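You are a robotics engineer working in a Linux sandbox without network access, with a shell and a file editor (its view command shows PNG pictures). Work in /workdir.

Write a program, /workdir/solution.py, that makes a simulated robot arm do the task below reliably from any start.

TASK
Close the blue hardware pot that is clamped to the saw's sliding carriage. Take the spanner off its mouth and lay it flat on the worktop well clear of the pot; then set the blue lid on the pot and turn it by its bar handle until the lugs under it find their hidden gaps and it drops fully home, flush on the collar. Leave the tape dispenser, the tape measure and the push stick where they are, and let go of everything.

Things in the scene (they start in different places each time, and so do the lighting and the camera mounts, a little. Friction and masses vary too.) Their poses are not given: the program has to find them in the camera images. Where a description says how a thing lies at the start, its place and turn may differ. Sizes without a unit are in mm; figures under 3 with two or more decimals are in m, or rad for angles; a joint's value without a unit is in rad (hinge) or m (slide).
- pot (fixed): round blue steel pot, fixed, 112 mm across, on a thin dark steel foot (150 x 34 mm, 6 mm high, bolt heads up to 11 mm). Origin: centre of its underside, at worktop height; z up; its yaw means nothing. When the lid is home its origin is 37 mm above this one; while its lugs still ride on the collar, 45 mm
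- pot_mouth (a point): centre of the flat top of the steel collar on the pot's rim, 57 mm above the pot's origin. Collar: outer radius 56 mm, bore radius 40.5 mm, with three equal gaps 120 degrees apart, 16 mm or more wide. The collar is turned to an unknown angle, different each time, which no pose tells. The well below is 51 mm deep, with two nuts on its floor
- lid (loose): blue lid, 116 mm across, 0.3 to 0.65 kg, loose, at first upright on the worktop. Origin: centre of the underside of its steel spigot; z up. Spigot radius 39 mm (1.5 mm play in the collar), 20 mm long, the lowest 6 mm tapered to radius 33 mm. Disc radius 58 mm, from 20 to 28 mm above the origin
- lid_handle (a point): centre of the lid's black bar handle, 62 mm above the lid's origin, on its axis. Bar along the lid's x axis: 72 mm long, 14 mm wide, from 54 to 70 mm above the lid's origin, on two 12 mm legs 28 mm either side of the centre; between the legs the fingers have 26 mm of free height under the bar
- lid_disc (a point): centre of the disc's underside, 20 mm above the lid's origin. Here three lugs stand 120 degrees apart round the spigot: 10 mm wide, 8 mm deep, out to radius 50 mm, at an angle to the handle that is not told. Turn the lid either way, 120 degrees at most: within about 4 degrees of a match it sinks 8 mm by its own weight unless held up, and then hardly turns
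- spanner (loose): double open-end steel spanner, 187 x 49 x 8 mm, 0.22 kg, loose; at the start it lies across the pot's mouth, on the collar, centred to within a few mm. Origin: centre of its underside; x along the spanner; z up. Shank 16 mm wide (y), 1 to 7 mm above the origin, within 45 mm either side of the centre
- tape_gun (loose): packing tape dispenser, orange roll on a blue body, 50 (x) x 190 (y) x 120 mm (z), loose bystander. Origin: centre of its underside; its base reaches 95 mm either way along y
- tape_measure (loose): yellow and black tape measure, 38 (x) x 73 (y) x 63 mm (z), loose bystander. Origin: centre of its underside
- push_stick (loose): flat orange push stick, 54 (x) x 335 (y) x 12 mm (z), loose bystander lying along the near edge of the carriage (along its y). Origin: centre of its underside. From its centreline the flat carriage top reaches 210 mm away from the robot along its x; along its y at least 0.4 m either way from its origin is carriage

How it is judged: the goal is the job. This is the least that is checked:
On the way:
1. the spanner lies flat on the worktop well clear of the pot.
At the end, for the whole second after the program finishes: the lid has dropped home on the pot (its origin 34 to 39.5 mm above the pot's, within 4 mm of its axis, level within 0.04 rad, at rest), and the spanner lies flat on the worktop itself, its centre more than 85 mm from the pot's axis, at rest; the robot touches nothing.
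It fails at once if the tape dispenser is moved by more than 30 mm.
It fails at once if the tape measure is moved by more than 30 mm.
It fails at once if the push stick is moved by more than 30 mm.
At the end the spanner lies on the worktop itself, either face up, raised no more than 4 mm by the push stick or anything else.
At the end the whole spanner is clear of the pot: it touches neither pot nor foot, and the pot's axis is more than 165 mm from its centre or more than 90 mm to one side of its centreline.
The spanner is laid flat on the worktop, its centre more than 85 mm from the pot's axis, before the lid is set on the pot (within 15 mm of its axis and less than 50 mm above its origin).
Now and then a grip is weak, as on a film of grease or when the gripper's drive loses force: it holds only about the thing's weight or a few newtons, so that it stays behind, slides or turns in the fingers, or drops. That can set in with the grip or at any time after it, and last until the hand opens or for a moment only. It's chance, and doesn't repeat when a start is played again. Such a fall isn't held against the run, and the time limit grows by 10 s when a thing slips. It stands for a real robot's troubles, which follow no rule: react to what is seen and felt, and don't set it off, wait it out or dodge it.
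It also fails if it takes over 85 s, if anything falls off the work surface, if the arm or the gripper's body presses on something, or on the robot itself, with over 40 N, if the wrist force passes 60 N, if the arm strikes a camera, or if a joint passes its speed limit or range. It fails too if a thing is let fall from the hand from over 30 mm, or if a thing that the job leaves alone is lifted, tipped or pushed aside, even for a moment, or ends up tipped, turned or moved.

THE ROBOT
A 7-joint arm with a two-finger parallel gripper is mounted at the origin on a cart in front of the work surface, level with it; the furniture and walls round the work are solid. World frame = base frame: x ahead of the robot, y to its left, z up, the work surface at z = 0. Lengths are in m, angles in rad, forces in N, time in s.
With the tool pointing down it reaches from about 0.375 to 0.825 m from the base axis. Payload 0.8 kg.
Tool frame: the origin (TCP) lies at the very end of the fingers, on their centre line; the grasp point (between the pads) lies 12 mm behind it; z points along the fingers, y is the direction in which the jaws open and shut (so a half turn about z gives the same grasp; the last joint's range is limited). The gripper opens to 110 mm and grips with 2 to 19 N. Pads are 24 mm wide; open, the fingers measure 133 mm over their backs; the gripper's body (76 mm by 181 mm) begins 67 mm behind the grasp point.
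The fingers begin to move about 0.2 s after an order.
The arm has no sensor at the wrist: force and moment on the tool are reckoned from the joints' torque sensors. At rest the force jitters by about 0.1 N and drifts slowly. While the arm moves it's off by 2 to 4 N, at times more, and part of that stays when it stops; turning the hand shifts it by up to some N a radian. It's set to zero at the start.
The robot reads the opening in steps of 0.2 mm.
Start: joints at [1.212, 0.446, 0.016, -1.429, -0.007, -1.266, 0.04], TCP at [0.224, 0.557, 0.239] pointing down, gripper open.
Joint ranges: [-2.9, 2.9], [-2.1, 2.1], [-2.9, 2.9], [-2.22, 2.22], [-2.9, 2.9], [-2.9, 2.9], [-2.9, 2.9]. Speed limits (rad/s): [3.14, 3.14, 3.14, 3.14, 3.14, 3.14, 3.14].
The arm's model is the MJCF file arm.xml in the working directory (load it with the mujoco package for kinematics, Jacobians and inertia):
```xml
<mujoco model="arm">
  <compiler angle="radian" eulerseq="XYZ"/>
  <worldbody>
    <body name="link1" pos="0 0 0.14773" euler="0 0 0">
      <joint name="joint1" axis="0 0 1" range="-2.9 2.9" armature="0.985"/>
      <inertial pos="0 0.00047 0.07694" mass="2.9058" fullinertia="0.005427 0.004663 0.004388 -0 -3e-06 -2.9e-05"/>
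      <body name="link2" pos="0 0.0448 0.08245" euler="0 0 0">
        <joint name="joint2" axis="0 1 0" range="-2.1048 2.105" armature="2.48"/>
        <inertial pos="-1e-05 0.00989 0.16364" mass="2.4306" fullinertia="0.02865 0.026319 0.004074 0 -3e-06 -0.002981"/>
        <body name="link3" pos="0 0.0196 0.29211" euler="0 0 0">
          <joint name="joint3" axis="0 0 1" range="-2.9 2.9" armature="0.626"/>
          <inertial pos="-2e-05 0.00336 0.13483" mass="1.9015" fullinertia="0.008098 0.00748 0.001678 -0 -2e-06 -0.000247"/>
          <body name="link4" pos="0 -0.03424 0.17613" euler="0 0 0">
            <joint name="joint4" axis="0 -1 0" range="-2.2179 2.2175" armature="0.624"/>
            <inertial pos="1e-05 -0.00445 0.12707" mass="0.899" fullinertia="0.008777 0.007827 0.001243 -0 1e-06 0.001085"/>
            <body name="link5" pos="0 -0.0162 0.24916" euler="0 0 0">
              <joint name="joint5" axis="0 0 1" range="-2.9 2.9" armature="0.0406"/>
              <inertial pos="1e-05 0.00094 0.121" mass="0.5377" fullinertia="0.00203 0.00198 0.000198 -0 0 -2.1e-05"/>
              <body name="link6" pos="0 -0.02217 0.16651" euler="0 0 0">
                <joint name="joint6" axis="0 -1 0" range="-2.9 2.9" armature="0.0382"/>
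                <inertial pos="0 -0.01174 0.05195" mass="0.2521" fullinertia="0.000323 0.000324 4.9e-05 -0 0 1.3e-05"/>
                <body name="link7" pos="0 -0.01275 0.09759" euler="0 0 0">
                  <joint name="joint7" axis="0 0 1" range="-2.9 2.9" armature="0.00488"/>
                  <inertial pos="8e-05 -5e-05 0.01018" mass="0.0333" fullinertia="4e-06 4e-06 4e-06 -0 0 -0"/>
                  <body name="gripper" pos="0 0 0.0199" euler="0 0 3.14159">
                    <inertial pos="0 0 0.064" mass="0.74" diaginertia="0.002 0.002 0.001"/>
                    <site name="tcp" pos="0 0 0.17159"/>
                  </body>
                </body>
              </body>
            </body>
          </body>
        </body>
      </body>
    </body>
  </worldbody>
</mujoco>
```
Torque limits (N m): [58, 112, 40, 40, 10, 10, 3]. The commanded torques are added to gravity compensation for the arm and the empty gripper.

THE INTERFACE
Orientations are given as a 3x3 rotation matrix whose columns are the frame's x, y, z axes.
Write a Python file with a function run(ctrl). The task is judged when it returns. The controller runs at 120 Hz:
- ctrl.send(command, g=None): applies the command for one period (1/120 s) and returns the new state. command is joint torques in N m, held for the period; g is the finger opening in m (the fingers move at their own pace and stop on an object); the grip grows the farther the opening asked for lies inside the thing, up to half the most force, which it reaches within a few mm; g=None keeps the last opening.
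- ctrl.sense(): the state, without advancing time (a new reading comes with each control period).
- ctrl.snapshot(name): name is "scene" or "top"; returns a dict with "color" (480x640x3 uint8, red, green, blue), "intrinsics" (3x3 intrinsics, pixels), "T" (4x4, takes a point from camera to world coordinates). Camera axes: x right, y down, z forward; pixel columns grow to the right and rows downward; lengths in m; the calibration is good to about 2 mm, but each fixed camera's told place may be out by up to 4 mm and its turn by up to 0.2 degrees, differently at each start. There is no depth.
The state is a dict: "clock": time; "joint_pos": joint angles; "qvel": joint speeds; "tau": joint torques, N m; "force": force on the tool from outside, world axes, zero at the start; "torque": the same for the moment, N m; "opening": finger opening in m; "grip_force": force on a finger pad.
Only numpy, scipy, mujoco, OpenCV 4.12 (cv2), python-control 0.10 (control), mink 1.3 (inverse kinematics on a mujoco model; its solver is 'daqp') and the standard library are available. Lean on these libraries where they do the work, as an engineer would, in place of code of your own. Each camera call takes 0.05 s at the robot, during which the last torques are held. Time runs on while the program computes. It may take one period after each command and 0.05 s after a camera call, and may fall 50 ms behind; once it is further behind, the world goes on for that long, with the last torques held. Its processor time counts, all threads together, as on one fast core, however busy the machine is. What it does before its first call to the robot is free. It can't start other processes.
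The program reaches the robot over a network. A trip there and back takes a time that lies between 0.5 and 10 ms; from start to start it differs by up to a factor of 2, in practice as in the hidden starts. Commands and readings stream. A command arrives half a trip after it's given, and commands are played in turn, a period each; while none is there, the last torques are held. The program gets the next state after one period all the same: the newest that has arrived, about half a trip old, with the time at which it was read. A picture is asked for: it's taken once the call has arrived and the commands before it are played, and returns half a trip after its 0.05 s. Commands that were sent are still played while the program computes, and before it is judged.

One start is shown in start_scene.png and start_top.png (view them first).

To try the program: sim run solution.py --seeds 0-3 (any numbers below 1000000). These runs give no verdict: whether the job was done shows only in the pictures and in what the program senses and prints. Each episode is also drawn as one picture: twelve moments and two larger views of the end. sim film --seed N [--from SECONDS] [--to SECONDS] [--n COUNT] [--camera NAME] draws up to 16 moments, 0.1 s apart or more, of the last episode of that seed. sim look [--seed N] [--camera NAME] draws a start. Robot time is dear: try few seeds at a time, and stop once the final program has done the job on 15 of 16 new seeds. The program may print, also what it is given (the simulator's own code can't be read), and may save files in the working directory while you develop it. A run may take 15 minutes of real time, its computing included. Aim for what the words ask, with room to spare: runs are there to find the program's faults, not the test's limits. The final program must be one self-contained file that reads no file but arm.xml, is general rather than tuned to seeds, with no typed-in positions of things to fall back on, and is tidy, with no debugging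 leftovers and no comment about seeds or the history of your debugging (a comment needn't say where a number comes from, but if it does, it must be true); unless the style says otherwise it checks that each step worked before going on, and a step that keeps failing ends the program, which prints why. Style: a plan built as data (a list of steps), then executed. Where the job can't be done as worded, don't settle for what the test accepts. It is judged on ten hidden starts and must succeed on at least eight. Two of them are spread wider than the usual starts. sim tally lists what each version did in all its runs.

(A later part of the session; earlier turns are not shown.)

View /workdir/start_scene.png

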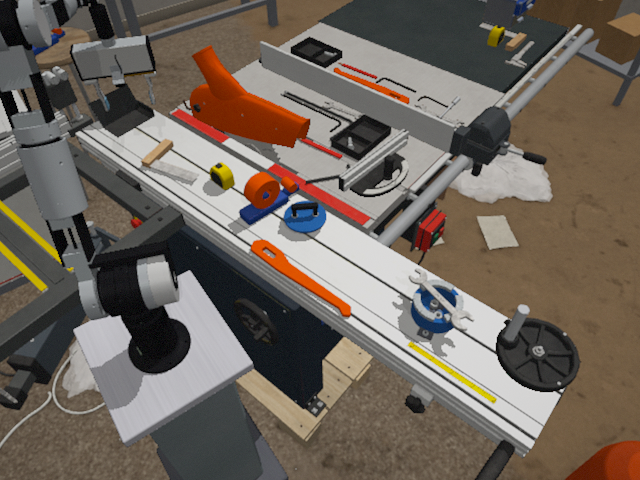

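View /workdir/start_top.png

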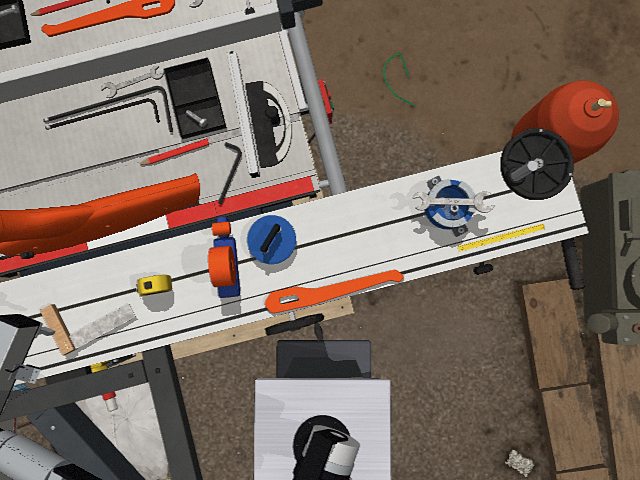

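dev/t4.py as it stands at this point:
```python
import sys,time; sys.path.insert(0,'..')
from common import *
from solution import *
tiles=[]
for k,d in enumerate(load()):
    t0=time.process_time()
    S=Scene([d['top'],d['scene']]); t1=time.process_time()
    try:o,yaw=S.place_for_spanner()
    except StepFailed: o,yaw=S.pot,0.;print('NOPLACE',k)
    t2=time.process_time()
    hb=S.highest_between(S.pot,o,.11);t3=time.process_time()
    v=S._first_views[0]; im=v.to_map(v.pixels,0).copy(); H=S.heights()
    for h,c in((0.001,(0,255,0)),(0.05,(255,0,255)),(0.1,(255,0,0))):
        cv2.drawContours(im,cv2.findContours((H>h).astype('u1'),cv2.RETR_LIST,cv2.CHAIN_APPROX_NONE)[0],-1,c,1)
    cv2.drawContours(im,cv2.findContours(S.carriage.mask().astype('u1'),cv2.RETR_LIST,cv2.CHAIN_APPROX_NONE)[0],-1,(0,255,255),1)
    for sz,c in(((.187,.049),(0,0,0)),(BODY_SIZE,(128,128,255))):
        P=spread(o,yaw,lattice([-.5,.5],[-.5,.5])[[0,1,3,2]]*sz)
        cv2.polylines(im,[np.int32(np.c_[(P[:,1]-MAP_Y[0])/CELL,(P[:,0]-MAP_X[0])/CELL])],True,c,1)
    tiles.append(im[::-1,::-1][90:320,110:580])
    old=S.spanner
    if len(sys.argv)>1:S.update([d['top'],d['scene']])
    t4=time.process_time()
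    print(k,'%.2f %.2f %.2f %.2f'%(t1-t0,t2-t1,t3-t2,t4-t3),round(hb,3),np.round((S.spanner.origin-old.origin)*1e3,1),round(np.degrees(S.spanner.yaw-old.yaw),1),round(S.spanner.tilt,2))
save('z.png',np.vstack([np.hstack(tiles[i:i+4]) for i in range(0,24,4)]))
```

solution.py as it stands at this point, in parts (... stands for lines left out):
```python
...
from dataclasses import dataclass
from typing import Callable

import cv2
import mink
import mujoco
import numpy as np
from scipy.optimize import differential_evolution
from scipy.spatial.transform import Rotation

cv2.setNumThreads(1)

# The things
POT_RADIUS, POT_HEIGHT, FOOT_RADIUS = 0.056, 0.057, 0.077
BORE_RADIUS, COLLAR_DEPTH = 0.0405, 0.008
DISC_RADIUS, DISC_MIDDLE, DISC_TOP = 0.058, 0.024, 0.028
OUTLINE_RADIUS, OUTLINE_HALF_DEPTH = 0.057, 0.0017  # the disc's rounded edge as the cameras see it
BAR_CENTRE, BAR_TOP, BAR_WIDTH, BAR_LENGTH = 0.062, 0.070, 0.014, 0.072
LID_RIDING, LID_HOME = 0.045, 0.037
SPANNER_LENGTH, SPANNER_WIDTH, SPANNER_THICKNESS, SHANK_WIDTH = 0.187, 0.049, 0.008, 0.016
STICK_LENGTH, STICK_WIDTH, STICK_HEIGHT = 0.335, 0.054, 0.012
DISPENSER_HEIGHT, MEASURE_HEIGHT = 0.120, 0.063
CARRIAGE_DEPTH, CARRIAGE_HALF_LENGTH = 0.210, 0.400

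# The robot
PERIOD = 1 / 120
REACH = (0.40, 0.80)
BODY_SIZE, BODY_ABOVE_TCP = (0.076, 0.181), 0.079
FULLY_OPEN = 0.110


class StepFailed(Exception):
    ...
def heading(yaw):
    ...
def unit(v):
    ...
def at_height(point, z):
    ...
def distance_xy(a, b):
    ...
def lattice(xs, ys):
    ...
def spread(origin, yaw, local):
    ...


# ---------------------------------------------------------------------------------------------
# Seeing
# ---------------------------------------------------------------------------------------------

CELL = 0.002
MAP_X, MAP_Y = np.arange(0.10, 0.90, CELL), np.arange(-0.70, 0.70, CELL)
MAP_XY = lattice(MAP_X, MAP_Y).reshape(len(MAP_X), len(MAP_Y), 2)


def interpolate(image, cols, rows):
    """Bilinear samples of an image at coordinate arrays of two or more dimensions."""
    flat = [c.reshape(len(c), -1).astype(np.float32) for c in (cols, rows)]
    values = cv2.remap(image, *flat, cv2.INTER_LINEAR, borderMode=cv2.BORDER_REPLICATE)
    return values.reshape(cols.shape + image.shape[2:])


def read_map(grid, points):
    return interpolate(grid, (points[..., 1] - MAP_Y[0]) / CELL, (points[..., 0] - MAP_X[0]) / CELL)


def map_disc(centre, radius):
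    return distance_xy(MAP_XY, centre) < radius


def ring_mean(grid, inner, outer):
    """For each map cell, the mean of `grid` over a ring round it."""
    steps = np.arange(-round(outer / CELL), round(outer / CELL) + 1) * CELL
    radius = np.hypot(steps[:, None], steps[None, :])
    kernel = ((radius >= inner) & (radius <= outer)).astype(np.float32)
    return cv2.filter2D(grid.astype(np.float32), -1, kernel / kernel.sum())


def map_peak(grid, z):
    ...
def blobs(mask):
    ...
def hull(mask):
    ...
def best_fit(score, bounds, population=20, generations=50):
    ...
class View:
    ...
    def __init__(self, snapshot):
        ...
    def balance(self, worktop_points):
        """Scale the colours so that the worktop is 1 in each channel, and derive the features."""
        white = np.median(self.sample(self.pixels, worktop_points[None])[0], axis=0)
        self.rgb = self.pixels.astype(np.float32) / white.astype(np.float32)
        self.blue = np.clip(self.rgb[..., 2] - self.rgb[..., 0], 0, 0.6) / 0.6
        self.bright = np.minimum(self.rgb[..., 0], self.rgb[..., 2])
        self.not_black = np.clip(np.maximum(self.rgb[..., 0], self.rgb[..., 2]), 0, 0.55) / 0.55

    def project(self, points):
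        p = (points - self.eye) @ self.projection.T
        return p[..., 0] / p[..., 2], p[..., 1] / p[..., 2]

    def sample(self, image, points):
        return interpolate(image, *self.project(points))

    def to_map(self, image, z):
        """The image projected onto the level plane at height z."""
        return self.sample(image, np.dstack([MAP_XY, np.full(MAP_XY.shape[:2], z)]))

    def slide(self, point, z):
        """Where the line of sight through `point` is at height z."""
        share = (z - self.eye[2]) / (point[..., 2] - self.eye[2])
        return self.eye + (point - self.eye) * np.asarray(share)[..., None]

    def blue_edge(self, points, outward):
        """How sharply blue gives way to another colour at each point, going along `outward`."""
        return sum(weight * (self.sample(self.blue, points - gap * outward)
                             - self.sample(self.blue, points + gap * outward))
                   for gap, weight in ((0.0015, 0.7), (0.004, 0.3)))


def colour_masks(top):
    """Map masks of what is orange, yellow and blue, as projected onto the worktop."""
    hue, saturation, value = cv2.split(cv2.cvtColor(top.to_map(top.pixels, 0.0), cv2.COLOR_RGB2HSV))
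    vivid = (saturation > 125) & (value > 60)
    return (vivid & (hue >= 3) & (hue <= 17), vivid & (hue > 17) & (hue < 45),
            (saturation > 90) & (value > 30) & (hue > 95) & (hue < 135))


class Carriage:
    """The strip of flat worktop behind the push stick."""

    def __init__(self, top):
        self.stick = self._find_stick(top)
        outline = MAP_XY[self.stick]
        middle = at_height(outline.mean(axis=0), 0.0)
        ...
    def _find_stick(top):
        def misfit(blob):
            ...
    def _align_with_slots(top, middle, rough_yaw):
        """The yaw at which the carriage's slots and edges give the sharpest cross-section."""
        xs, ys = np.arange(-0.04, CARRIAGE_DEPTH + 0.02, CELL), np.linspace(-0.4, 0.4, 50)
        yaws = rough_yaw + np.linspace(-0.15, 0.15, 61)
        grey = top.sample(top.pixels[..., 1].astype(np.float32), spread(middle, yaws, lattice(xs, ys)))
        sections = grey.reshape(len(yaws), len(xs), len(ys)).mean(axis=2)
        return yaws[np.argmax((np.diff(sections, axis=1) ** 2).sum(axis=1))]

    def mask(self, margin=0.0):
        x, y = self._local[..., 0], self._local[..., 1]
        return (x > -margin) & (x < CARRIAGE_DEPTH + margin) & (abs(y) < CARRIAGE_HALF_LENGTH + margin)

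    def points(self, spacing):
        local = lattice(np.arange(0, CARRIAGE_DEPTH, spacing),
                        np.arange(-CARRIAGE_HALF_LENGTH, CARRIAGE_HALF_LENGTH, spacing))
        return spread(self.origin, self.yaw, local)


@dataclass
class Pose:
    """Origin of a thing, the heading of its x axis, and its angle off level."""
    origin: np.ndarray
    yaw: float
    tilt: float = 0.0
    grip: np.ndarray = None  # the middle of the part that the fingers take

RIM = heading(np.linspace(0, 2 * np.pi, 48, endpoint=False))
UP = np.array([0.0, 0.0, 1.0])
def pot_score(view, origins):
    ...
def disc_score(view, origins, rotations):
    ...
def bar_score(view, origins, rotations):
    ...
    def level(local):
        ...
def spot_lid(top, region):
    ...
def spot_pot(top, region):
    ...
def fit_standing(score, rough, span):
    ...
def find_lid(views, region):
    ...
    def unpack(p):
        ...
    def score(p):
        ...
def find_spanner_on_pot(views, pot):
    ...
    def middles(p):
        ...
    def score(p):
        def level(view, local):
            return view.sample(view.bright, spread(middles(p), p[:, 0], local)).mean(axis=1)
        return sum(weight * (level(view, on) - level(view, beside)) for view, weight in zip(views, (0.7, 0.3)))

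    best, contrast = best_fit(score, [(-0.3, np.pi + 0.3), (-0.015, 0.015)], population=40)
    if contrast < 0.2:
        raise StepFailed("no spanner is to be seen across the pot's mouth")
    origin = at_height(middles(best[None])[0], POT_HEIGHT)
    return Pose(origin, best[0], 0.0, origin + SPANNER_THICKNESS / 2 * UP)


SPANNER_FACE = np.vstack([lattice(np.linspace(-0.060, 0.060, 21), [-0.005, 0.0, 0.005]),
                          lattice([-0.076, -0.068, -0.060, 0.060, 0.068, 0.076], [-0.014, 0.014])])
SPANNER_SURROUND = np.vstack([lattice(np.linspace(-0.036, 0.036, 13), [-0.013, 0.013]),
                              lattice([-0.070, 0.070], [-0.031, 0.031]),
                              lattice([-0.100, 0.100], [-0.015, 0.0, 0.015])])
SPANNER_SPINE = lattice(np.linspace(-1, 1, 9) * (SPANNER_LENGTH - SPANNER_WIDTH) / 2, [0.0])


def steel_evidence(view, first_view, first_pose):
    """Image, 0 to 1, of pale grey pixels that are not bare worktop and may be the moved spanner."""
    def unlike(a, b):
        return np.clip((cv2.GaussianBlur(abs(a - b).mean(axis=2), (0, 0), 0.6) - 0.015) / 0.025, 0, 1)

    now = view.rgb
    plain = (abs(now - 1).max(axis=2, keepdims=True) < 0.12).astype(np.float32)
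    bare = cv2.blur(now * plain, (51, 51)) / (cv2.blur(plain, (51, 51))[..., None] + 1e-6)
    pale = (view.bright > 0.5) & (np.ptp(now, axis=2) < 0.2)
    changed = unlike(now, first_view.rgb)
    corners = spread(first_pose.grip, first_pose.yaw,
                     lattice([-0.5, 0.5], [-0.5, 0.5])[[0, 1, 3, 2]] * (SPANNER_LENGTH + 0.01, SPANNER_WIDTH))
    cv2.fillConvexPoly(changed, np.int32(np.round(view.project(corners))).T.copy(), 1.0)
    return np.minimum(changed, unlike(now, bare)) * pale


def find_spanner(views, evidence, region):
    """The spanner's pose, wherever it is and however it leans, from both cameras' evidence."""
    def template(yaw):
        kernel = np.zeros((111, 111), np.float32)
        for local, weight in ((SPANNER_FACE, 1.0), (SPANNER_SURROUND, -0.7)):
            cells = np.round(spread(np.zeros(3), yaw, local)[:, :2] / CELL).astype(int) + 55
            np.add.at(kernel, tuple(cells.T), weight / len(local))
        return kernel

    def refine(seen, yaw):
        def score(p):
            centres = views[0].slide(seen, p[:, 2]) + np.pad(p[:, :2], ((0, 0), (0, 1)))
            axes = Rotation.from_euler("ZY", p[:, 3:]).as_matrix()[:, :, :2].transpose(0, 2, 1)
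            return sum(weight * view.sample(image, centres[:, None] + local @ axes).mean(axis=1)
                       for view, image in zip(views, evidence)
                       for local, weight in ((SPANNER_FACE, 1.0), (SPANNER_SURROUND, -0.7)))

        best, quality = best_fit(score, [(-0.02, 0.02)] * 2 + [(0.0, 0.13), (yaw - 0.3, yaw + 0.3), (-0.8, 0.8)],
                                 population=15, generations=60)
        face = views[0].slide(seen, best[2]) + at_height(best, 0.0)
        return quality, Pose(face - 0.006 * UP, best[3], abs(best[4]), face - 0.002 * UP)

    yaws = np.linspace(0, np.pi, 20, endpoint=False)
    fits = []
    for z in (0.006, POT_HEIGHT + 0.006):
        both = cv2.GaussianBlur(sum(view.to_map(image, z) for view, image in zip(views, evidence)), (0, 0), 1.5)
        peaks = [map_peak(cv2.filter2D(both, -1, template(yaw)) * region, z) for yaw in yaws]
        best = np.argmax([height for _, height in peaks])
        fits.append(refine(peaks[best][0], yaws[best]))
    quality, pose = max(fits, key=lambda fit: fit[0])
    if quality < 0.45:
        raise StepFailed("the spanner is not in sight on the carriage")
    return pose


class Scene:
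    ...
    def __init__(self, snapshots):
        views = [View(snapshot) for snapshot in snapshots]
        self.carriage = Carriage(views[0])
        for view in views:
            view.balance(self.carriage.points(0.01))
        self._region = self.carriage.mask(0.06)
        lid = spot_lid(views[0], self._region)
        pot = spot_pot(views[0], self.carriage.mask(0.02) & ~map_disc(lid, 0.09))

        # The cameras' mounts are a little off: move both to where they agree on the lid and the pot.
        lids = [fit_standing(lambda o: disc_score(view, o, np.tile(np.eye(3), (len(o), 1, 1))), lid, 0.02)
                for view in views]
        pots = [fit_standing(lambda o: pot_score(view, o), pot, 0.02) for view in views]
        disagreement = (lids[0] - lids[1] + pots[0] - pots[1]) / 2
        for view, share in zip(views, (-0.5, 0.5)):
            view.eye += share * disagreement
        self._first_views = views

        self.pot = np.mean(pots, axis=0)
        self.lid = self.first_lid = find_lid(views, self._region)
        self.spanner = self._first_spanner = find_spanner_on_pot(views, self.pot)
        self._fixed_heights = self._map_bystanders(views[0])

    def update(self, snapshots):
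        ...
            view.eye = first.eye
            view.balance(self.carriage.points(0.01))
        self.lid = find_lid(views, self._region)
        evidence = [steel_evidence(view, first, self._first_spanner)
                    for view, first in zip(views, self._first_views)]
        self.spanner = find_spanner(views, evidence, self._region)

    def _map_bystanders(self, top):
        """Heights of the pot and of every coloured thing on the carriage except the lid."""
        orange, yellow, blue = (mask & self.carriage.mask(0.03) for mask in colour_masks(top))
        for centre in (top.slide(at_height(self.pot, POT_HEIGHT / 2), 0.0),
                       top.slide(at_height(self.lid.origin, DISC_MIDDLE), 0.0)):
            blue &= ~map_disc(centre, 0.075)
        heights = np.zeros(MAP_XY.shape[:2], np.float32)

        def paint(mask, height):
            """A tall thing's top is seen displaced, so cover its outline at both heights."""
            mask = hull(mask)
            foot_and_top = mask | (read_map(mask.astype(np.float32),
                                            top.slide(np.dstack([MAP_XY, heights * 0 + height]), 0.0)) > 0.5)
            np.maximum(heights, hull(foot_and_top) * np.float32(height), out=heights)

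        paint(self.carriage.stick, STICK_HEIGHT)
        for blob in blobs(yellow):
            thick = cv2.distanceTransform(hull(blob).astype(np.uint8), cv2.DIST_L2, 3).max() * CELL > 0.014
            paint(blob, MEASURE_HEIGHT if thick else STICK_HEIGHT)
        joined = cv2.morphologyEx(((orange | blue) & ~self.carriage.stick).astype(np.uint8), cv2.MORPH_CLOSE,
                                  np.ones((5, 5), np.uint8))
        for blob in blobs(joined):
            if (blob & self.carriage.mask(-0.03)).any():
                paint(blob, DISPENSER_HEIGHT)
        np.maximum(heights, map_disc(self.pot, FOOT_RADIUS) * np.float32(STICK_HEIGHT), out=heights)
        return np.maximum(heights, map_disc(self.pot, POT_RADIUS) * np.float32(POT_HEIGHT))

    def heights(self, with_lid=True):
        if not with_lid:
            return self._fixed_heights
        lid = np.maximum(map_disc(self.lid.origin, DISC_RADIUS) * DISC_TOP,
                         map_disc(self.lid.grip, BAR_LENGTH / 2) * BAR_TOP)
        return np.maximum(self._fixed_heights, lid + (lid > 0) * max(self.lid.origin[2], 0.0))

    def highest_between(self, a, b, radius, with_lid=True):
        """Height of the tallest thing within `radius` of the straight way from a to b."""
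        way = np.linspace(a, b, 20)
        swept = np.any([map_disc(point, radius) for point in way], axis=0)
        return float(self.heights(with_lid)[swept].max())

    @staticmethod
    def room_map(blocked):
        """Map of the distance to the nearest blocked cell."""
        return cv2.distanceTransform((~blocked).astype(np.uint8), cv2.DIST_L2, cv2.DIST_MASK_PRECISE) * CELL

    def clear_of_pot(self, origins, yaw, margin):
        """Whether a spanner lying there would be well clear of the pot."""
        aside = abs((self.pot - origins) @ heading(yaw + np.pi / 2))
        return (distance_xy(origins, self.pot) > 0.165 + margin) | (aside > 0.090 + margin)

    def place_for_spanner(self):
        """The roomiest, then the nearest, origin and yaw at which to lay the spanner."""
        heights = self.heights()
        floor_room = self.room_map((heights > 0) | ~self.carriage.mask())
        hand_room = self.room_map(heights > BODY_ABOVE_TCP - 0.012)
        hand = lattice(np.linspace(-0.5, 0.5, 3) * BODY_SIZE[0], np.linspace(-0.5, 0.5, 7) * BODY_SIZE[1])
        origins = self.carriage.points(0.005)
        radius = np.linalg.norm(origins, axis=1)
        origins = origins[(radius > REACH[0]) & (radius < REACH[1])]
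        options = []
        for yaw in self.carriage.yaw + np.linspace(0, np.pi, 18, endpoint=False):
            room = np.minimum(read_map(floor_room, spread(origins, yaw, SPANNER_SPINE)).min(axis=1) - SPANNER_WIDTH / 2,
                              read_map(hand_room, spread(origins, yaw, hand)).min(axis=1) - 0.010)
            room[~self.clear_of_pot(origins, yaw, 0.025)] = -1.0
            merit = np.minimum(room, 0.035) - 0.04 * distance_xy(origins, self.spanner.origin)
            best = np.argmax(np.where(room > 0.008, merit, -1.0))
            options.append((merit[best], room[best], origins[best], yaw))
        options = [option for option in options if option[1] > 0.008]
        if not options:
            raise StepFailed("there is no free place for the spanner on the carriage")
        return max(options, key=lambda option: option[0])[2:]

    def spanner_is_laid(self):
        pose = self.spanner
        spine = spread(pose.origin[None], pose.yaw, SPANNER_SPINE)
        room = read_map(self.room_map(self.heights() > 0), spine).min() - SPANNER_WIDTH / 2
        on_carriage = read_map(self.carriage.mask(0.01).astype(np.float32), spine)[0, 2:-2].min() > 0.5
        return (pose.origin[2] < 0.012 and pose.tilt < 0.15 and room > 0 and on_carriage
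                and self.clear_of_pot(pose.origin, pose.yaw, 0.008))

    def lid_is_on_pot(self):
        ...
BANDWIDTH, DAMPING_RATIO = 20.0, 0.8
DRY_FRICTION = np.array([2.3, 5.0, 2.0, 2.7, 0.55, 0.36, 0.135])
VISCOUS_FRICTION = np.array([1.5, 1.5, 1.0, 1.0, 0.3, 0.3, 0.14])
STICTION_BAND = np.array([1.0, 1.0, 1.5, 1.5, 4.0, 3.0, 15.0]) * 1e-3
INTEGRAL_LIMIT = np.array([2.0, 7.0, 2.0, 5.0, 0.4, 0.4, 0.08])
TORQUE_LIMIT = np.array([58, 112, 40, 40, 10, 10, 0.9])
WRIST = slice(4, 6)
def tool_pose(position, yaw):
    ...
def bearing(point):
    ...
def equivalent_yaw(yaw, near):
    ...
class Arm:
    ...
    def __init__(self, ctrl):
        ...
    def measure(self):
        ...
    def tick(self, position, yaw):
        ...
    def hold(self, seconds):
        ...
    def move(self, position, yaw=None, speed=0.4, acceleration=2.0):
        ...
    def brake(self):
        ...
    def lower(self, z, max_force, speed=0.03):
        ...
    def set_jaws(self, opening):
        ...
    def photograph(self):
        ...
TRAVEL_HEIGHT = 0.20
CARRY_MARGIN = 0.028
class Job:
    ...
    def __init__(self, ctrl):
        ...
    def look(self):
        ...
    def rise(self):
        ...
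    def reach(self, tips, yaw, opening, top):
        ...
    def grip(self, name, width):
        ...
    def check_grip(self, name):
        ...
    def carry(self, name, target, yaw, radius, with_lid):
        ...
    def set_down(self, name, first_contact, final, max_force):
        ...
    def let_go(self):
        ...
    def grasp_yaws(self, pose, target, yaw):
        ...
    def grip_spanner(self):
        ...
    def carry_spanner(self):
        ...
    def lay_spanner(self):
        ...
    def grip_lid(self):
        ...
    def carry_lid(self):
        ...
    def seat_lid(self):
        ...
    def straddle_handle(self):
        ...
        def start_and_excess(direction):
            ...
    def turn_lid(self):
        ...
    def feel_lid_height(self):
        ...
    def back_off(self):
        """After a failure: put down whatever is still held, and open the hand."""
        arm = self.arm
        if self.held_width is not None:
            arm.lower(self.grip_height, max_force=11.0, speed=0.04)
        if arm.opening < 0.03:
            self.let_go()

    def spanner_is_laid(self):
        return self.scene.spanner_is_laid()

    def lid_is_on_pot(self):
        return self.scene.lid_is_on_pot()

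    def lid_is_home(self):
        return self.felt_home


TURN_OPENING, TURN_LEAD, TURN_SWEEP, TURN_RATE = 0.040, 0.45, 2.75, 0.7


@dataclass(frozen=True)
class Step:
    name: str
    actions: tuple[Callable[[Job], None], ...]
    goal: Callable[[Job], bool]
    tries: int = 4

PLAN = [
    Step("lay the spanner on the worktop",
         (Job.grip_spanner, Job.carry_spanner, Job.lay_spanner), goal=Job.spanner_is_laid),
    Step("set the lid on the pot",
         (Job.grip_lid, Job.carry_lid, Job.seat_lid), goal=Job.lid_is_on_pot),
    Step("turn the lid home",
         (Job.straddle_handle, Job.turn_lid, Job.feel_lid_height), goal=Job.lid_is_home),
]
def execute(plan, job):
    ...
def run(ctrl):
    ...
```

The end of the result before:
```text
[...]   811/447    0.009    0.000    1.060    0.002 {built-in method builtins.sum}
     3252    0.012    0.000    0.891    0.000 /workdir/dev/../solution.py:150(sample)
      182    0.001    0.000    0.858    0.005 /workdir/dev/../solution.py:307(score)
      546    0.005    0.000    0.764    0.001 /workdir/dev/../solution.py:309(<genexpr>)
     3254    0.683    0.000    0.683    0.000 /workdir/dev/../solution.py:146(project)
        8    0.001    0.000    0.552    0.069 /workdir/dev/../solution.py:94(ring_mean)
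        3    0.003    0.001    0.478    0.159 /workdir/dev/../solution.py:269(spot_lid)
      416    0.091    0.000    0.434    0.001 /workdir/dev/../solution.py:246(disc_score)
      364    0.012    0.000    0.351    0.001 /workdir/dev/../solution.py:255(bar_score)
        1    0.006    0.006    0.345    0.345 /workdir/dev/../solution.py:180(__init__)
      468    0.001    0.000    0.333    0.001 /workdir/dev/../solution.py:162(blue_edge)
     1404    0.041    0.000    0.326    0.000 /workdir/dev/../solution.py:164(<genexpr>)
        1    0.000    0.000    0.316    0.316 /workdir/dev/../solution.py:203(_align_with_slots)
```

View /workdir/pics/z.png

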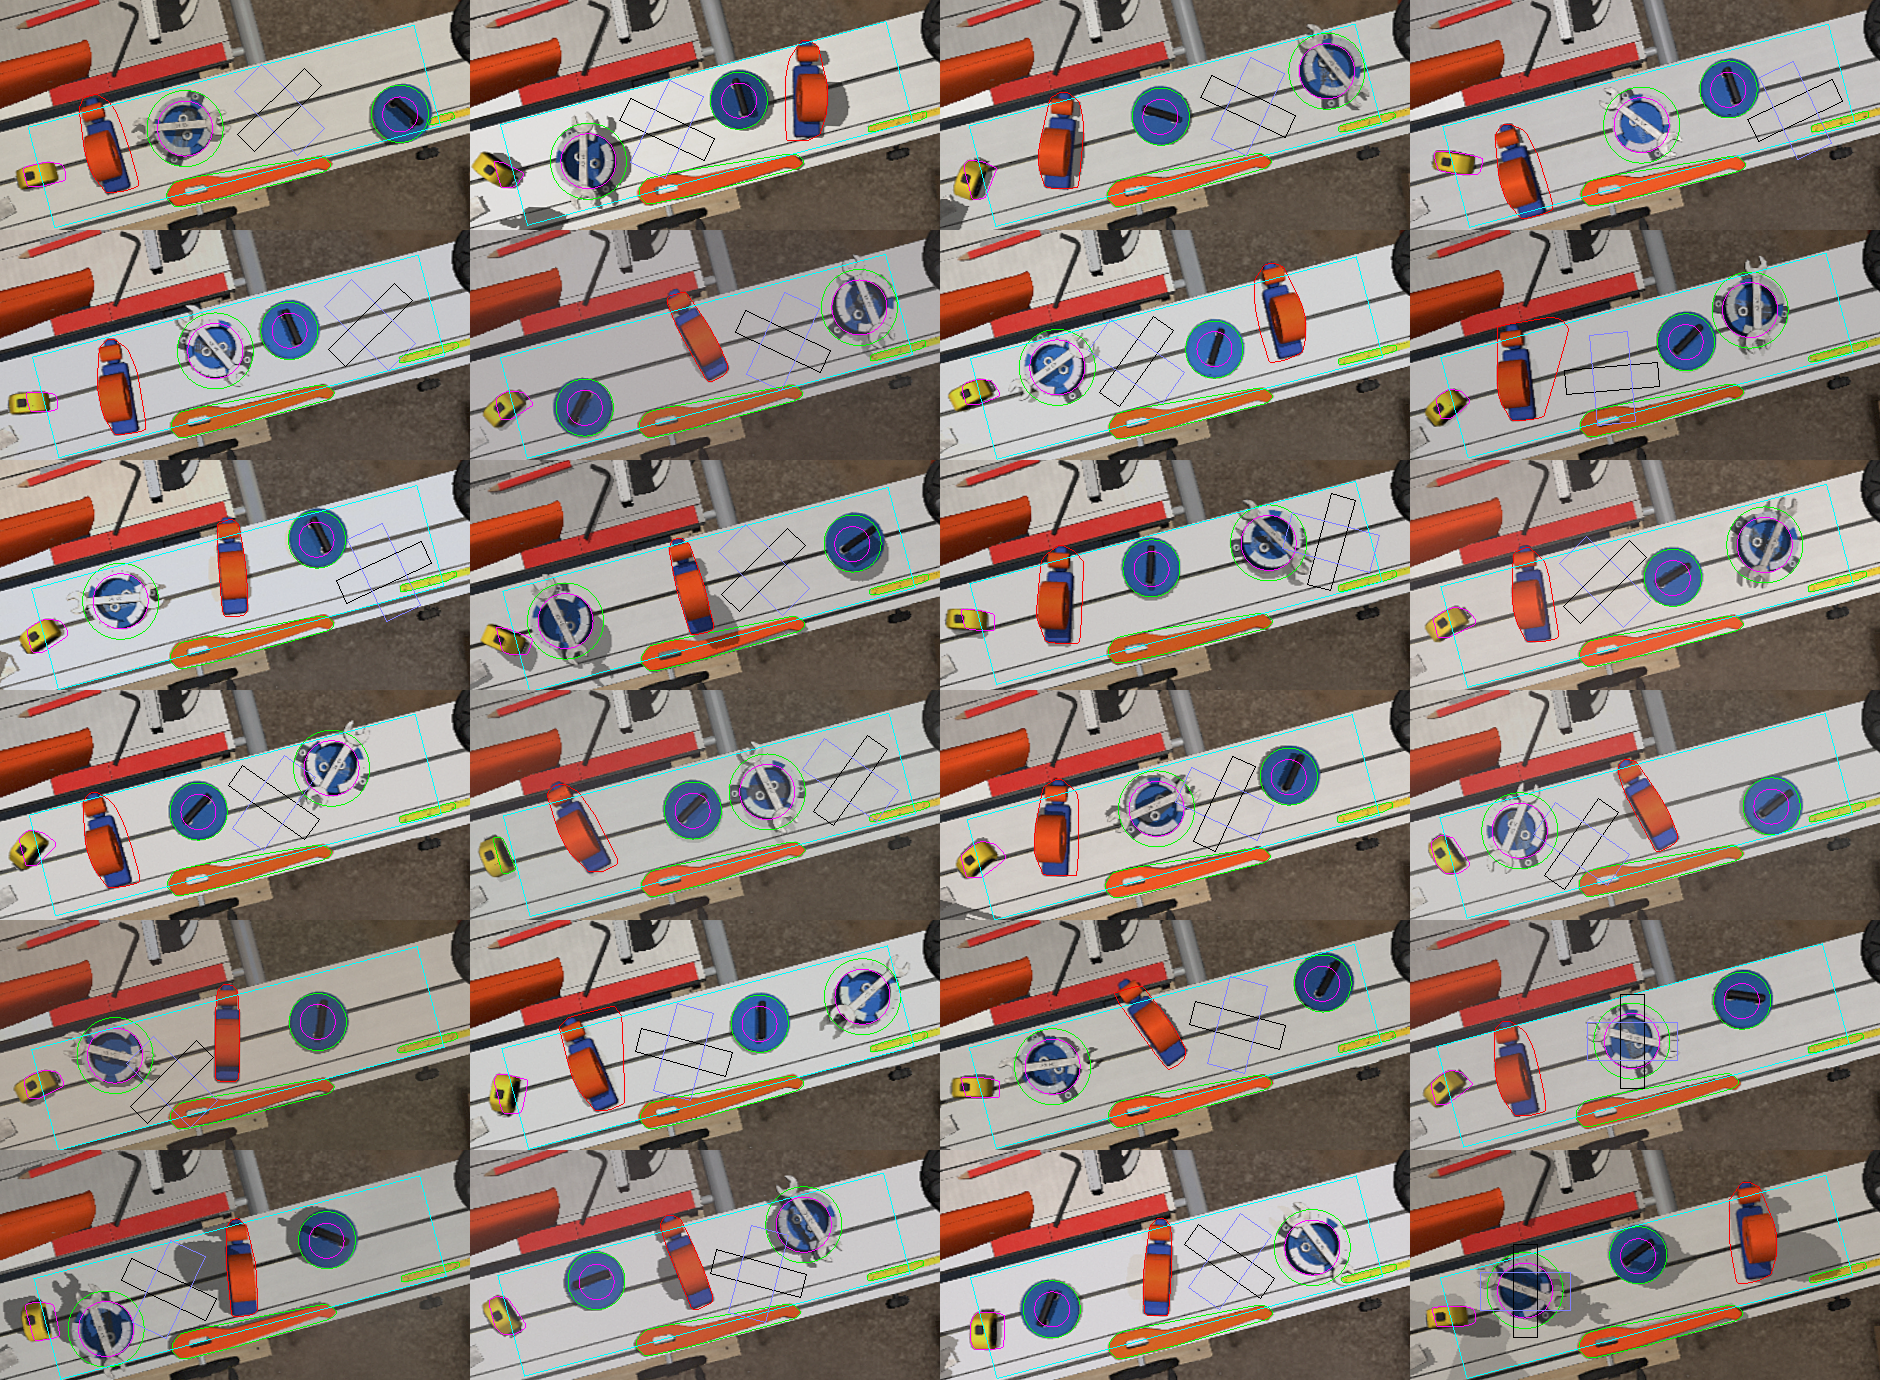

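```bash
cd /workdir; python - <<'E'
s=open('solution.py').read()
def rep(a,b,n=1):
    global s
    assert s.count(a)>=1,a
    s=s.replace(a,b)
def between(a,b,new):
    global s
    i=s.index(a);j=s.index(b,i);s=s[:i]+new+s[j:]
rep("from scipy.spatial","from scipy.signal import fftconvolve\nfrom scipy.spatial")
rep("np.arange(0.10, 0.90, CELL), np.arange(-0.70, 0.70, CELL)","np.arange(0.15, 0.85, CELL), np.arange(-0.60, 0.60, CELL)")
between("def interpolate","def ring_mean",'''def interpolate(image, pixels):
    """Bilinear samples of an image at a two-dimensional array of (column, row) pairs."""
    return cv2.remap(image, pixels.astype(np.float32), None, cv2.INTER_LINEAR, borderMode=cv2.BORDER_REPLICATE)


def to_cells(points):
    return (points[..., 1::-1] - MAP_XY[0, 0, ::-1]) / CELL


def read_map(grid, points):
    return interpolate(grid, to_cells(points))


def map_plane(z):
    return np.dstack([MAP_XY, np.full(MAP_XY.shape[:2], z)])


def map_stroke(a, b, radius):
    """Map mask of all that is within `radius` of the straight line from a to b."""
    mask = np.zeros(MAP_XY.shape[:2], np.uint8)
    ends = [np.round(to_cells(point)).astype(int) for point in (a, b)]
    return cv2.line(mask, *ends, 1, 2 * round(radius / CELL)) > 0


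def map_disc(centre, radius):
    return map_stroke(centre, centre, radius)


def room_map(blocked):
    """Map of the distance to the nearest blocked cell."""
    return cv2.distanceTransform((~blocked).astype(np.uint8), cv2.DIST_L2, cv2.DIST_MASK_PRECISE) * CELL


def close_gaps(mask, cells):
    return cv2.morphologyEx(mask.astype(np.uint8), cv2.MORPH_CLOSE, np.ones((cells, cells), np.uint8)) > 0


''')
rep("cv2.filter2D(grid.astype(np.float32), -1, kernel / kernel.sum())",'fftconvolve(grid.astype(np.float32), kernel / kernel.sum(), mode="same")')
between("    def project","    def slide",'''    def project(self, points):
        matrix = np.column_stack([self.projection, -self.projection @ self.eye])
        return cv2.perspectiveTransform(points, matrix)

    def sample(self, image, points):
        return interpolate(image, self.project(points))

    def to_map(self, image, z):
        """The image projected onto the level plane at height z."""
        return self.sample(image, map_plane(z))

''')
between("def colour_masks","class Carriage",'''def colour_masks(top):
    """Map masks of what is orange and what is yellow, as projected onto the worktop."""
    hue, saturation, value = cv2.split(cv2.cvtColor(top.to_map(top.pixels, 0.0), cv2.COLOR_RGB2HSV))
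    vivid = (saturation > 125) & (value > 60)
    return vivid & (hue >= 3) & (hue <= 17), vivid & (hue > 17) & (hue < 45)


''')
between("    def mask(self","@dataclass\nclass Pose",'''    def mask(self, margin=0.0, half_length=CARRIAGE_HALF_LENGTH):
        x, y = self._local[..., 0], self._local[..., 1]
        return (x > -margin) & (x < CARRIAGE_DEPTH + margin) & (abs(y) < half_length + margin)

    def points(self, spacing, half_length=CARRIAGE_HALF_LENGTH):
        local = lattice(np.arange(0, CARRIAGE_DEPTH, spacing), np.arange(-half_length, half_length, spacing))
        return spread(self.origin, self.yaw, local)


''')
rep("CARRIAGE_DEPTH, CARRIAGE_HALF_LENGTH = 0.210, 0.400\n","CARRIAGE_DEPTH, CARRIAGE_HALF_LENGTH = 0.210, 0.400\nSEEN_HALF_LENGTH = 0.500  # this far along, the carriage is used where it is seen to be bare\n")
rep("np.int32(np.round(view.project(corners))).T.copy()","np.int32(np.round(view.project(corners[None])))")
between("    def template(yaw)","    def refine",'''    def template(yaw):
        kernel = np.zeros((55, 55), np.float32)
        for local, weight in SPANNER_PATTERN:
            cells = np.round(spread(np.zeros(3), yaw, local)[:, :2] / (2 * CELL)).astype(int) + 27
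            np.add.at(kernel, tuple(cells.T), weight / len(local))
        return kernel

''')
rep("for local, weight in ((SPANNER_FACE, 1.0), (SPANNER_SURROUND, -0.7)))","for local, weight in SPANNER_PATTERN)")
rep("SPANNER_SPINE = ","SPANNER_PATTERN = ((SPANNER_FACE, 1.0), (SPANNER_SURROUND, -0.7))\nSPANNER_SPINE = ")
between("        both = cv2.Gauss","    quality, pose = max",'''        coarse = cv2.pyrDown(sum(view.to_map(image, z) for view, image in zip(views, evidence)))
        matches = np.array([fftconvolve(coarse, template(yaw), mode="same") for yaw in yaws]) * region[::2, ::2]
        turn, row, col = np.unravel_index(np.argmax(matches), matches.shape)
        fits.append(refine(at_height(MAP_XY[2 * row, 2 * col], z), yaws[turn]))
''')
rep("self._region = self.carriage.mask(0.06)","self._region = self.carriage.mask(0.06, SEEN_HALF_LENGTH)")
between("    def _map_bystanders","    def spanner_is_laid",'''    def _map_bystanders(self, top):
        """Heights of all that is on the carriage, except the lid and the spanner."""
        carriage = self.carriage
        strip = carriage.mask(0.03, SEEN_HALF_LENGTH)
        orange, yellow = colour_masks(top)
        blue = top.to_map(top.blue, 0.0) > 0.3
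        for centre in (at_height(self.pot, POT_HEIGHT / 2), at_height(self.lid.origin, DISC_MIDDLE)):
            blue &= ~map_disc(top.slide(centre, 0.0), 0.075)
        layers = [map_disc(self.pot, FOOT_RADIUS) * STICK_HEIGHT, map_disc(self.pot, POT_RADIUS) * POT_HEIGHT]

        def add(blob, height):
            """A tall thing's top is seen displaced, so cover its outline at both heights."""
            raised = read_map(blob.astype(np.float32), top.slide(map_plane(height), 0.0)) > 0.5
            layers.append(hull(blob | raised) * height)

        add(carriage.stick, STICK_HEIGHT)
        for blob in blobs(close_gaps(yellow & strip, 5)):
            add(blob, MEASURE_HEIGHT if room_map(~hull(blob)).max() > 0.014 else STICK_HEIGHT)
        for blob in blobs(close_gaps((orange | blue) & strip & ~carriage.stick, 5)):
            if (blob & carriage.mask(-0.03)).any():
                add(blob, DISPENSER_HEIGHT)

        # Beyond the part known to be clear, whatever is not bare worktop is taken to be tall.
        bare = close_gaps(abs(top.to_map(top.rgb, 0.0) - 1).max(axis=2) < 0.15, 7)
        beyond = carriage.mask(-0.015, SEEN_HALF_LENGTH + 0.1) & ~carriage.mask(0.01)
        heights = np.max(layers, axis=0)
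        return np.where(beyond & ~bare & (heights == 0), DISPENSER_HEIGHT, heights)

    def heights(self, with_lid=True):
        if not with_lid:
            return self._fixed_heights
        base = max(self.lid.origin[2], 0.0)
        return np.max([self._fixed_heights, map_disc(self.lid.origin, DISC_RADIUS) * (base + DISC_TOP),
                       map_disc(self.lid.grip, BAR_LENGTH / 2) * (base + BAR_TOP)], axis=0)

    def highest_between(self, a, b, radius, with_lid=True):
        """Height of the tallest thing within `radius` of the straight way from a to b."""
        return self.heights(with_lid)[map_stroke(a, b, radius)].max()

    def beyond_pot(self, origins, yaw):
        """By how much a spanner lying there would be farther from the pot than it has to be."""
        aside = abs((self.pot - origins) @ heading(yaw + np.pi / 2))
        return np.maximum(distance_xy(origins, self.pot) - 0.165, aside - 0.090)

    def place_for_spanner(self):
        """The roomiest, then the nearest, origin and yaw at which to lay the spanner."""
        heights = self.heights()
        blocked = (heights > 0) | map_disc(self.pot, FOOT_RADIUS + 0.008)
        spanner_room = room_map(blocked | ~self.carriage.mask(0.012, SEEN_HALF_LENGTH)) - SPANNER_WIDTH / 2
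        hand_room = room_map(heights > BODY_ABOVE_TCP - 0.006) - 0.010
        hand = lattice(np.linspace(-0.5, 0.5, 3) * BODY_SIZE[0], np.linspace(-0.5, 0.5, 7) * BODY_SIZE[1])
        origins = self.carriage.points(0.005, SEEN_HALF_LENGTH)
        radius = np.linalg.norm(origins, axis=1)
        origins = origins[(radius > REACH[0]) & (radius < REACH[1])
                          & (read_map(spanner_room, origins[None])[0] > 0.015)]
        yaws = self.carriage.yaw + np.linspace(0, np.pi, 24, endpoint=False)
        room = np.array([np.min([read_map(spanner_room, spread(origins, yaw, SPANNER_SPINE)).min(axis=1),
                                 read_map(hand_room, spread(origins, yaw, hand)).min(axis=1),
                                 self.beyond_pot(origins, yaw) - 0.010], axis=0) for yaw in yaws])
        if room.max() < 0.006:
            raise StepFailed("there is no free place for the spanner on the carriage")
        merit = np.minimum(room, 0.035) - 0.04 * distance_xy(origins, self.spanner.origin) - (room < 0.006)
        turn, spot = np.unravel_index(np.argmax(merit), merit.shape)
        print("room", room[turn, spot])
        return origins[spot], yaws[turn]

''')
rep("read_map(self.room_map(","read_map(room_map(")
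rep("self.carriage.mask(0.01).astype","self.carriage.mask(0.01, SEEN_HALF_LENGTH).astype")
rep("self.clear_of_pot(pose.origin, pose.yaw, 0.008))","self.beyond_pot(pose.origin, pose.yaw) > 0.008)")
open('solution.py','w').write(s)
E
cd dev; sed -i 's/\[90:320,110:580\]/[50:310,30:580]/; s/range(0,24,4)/range(0,24,3)/; s/i:i+4/i:i+3/' t4.py;  OMP_NUM_THREADS=1 python t4.py 1 | paste - -
```

View /workdir/pics/z.png

```text
room 0.035389099370834544	0 1.66 0.10 0.00 1.20 0.057 [ 0.5 -0.8 -3.4] 0.0 0.03
room 0.0274390559643507	1 1.09 0.10 0.00 1.21 0.057 [-0.9  1.8 -3.3] -181.0 0.02
room 0.03791167587041855	2 1.09 0.09 0.00 1.21 0.057 [-0.4 -0.5  0.8] 2.0 0.07
room 0.03675338625907898	3 1.01 0.07 0.00 0.89 0.07 [-0.2  0.9 -4.2] 1.7 0.04
room 0.037283755838871	4 1.12 0.07 0.00 0.92 0.07 [ 0.3  0.9 -1.5] 0.8 0.18
room 0.030558647587895393	5 1.03 0.07 0.00 0.76 0.057 [-3.9 -1.1  9.9] -0.9 0.15
room 0.024030502885580063	6 0.74 0.06 0.00 0.74 0.057 [ 1.3 -0.5 -1.7] 0.8 0.01
room 0.035364001989364624	7 0.68 0.06 0.00 0.79 0.07 [-0.9 -0.4  0.5] -179.4 0.03
room 0.035453714430332184	8 0.85 0.07 0.00 0.99 0.12 [-0.  -0.6 -3.6] 2.7 0.02
room 0.0362478643655777	9 1.27 0.11 0.00 1.45 0.12 [-2.8  0.7 -5.6] 0.7 0.05
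room 0.018231211230158806	10 1.37 0.08 0.00 1.14 0.057 [ 1.8  0.1 -8.4] -0.2 0.03
room 0.01760939136147499	11 1.53 0.06 0.00 1.08 0.07 [-2.3  1.6 -2.5] -2.1 0.01
room 0.022482961416244507	12 1.81 0.06 0.00 1.10 0.057 [-6.6  2.4  1. ] -3.4 0.12
room 0.03734087944030762	13 1.23 0.08 0.00 1.12 0.057 [-1.2  0.1  2.1] 0.3 0.19
room 0.023375000804662704	14 0.92 0.07 0.00 0.90 0.07 [ 0.3  0.2 -2.4] 1.3 0.03
room 0.029063953086733818	15 0.74 0.08 0.00 0.80 0.12 [-2.9  1.5 -1.5] 0.5 0.04
room 0.018973784521222115	16 0.71 0.07 0.00 0.96 0.12 [-0.8 -1.6 -0.4] -0.7 0.02
room 0.03486454486846924	17 0.84 0.10 0.00 0.86 0.07 [-2.4  2.6 -0.6] 0.3 0.06
room 0.03702172264456749	18 0.71 0.07 0.00 0.77 0.12 [ 0.1 -1.1 -1.6] 1.0 0.04
room 0.0285949744284153	19 0.70 0.06 0.00 0.77 0.07 [  1.   -0.2 -10.6] 0.0 0.03
room 0.02599741891026497	20 0.73 0.07 0.00 0.89 0.063 [-5.8 -0.4 -3.3] 2.0 0.05
room 0.014857047237455845	21 1.52 0.15 0.00 1.65 0.12 [ 4.4  2.1 -7.5] 0.9 0.05
room 0.02294877916574478	22 1.36 0.12 0.00 1.39 0.057 [-7.8 -6.6 -0.3] 2.3 0.07
room 0.009120414033532143	23 1.01 0.06 0.00 1.17 0.07 [-0.6  0.6 -2.7] 0.3 0.04
```

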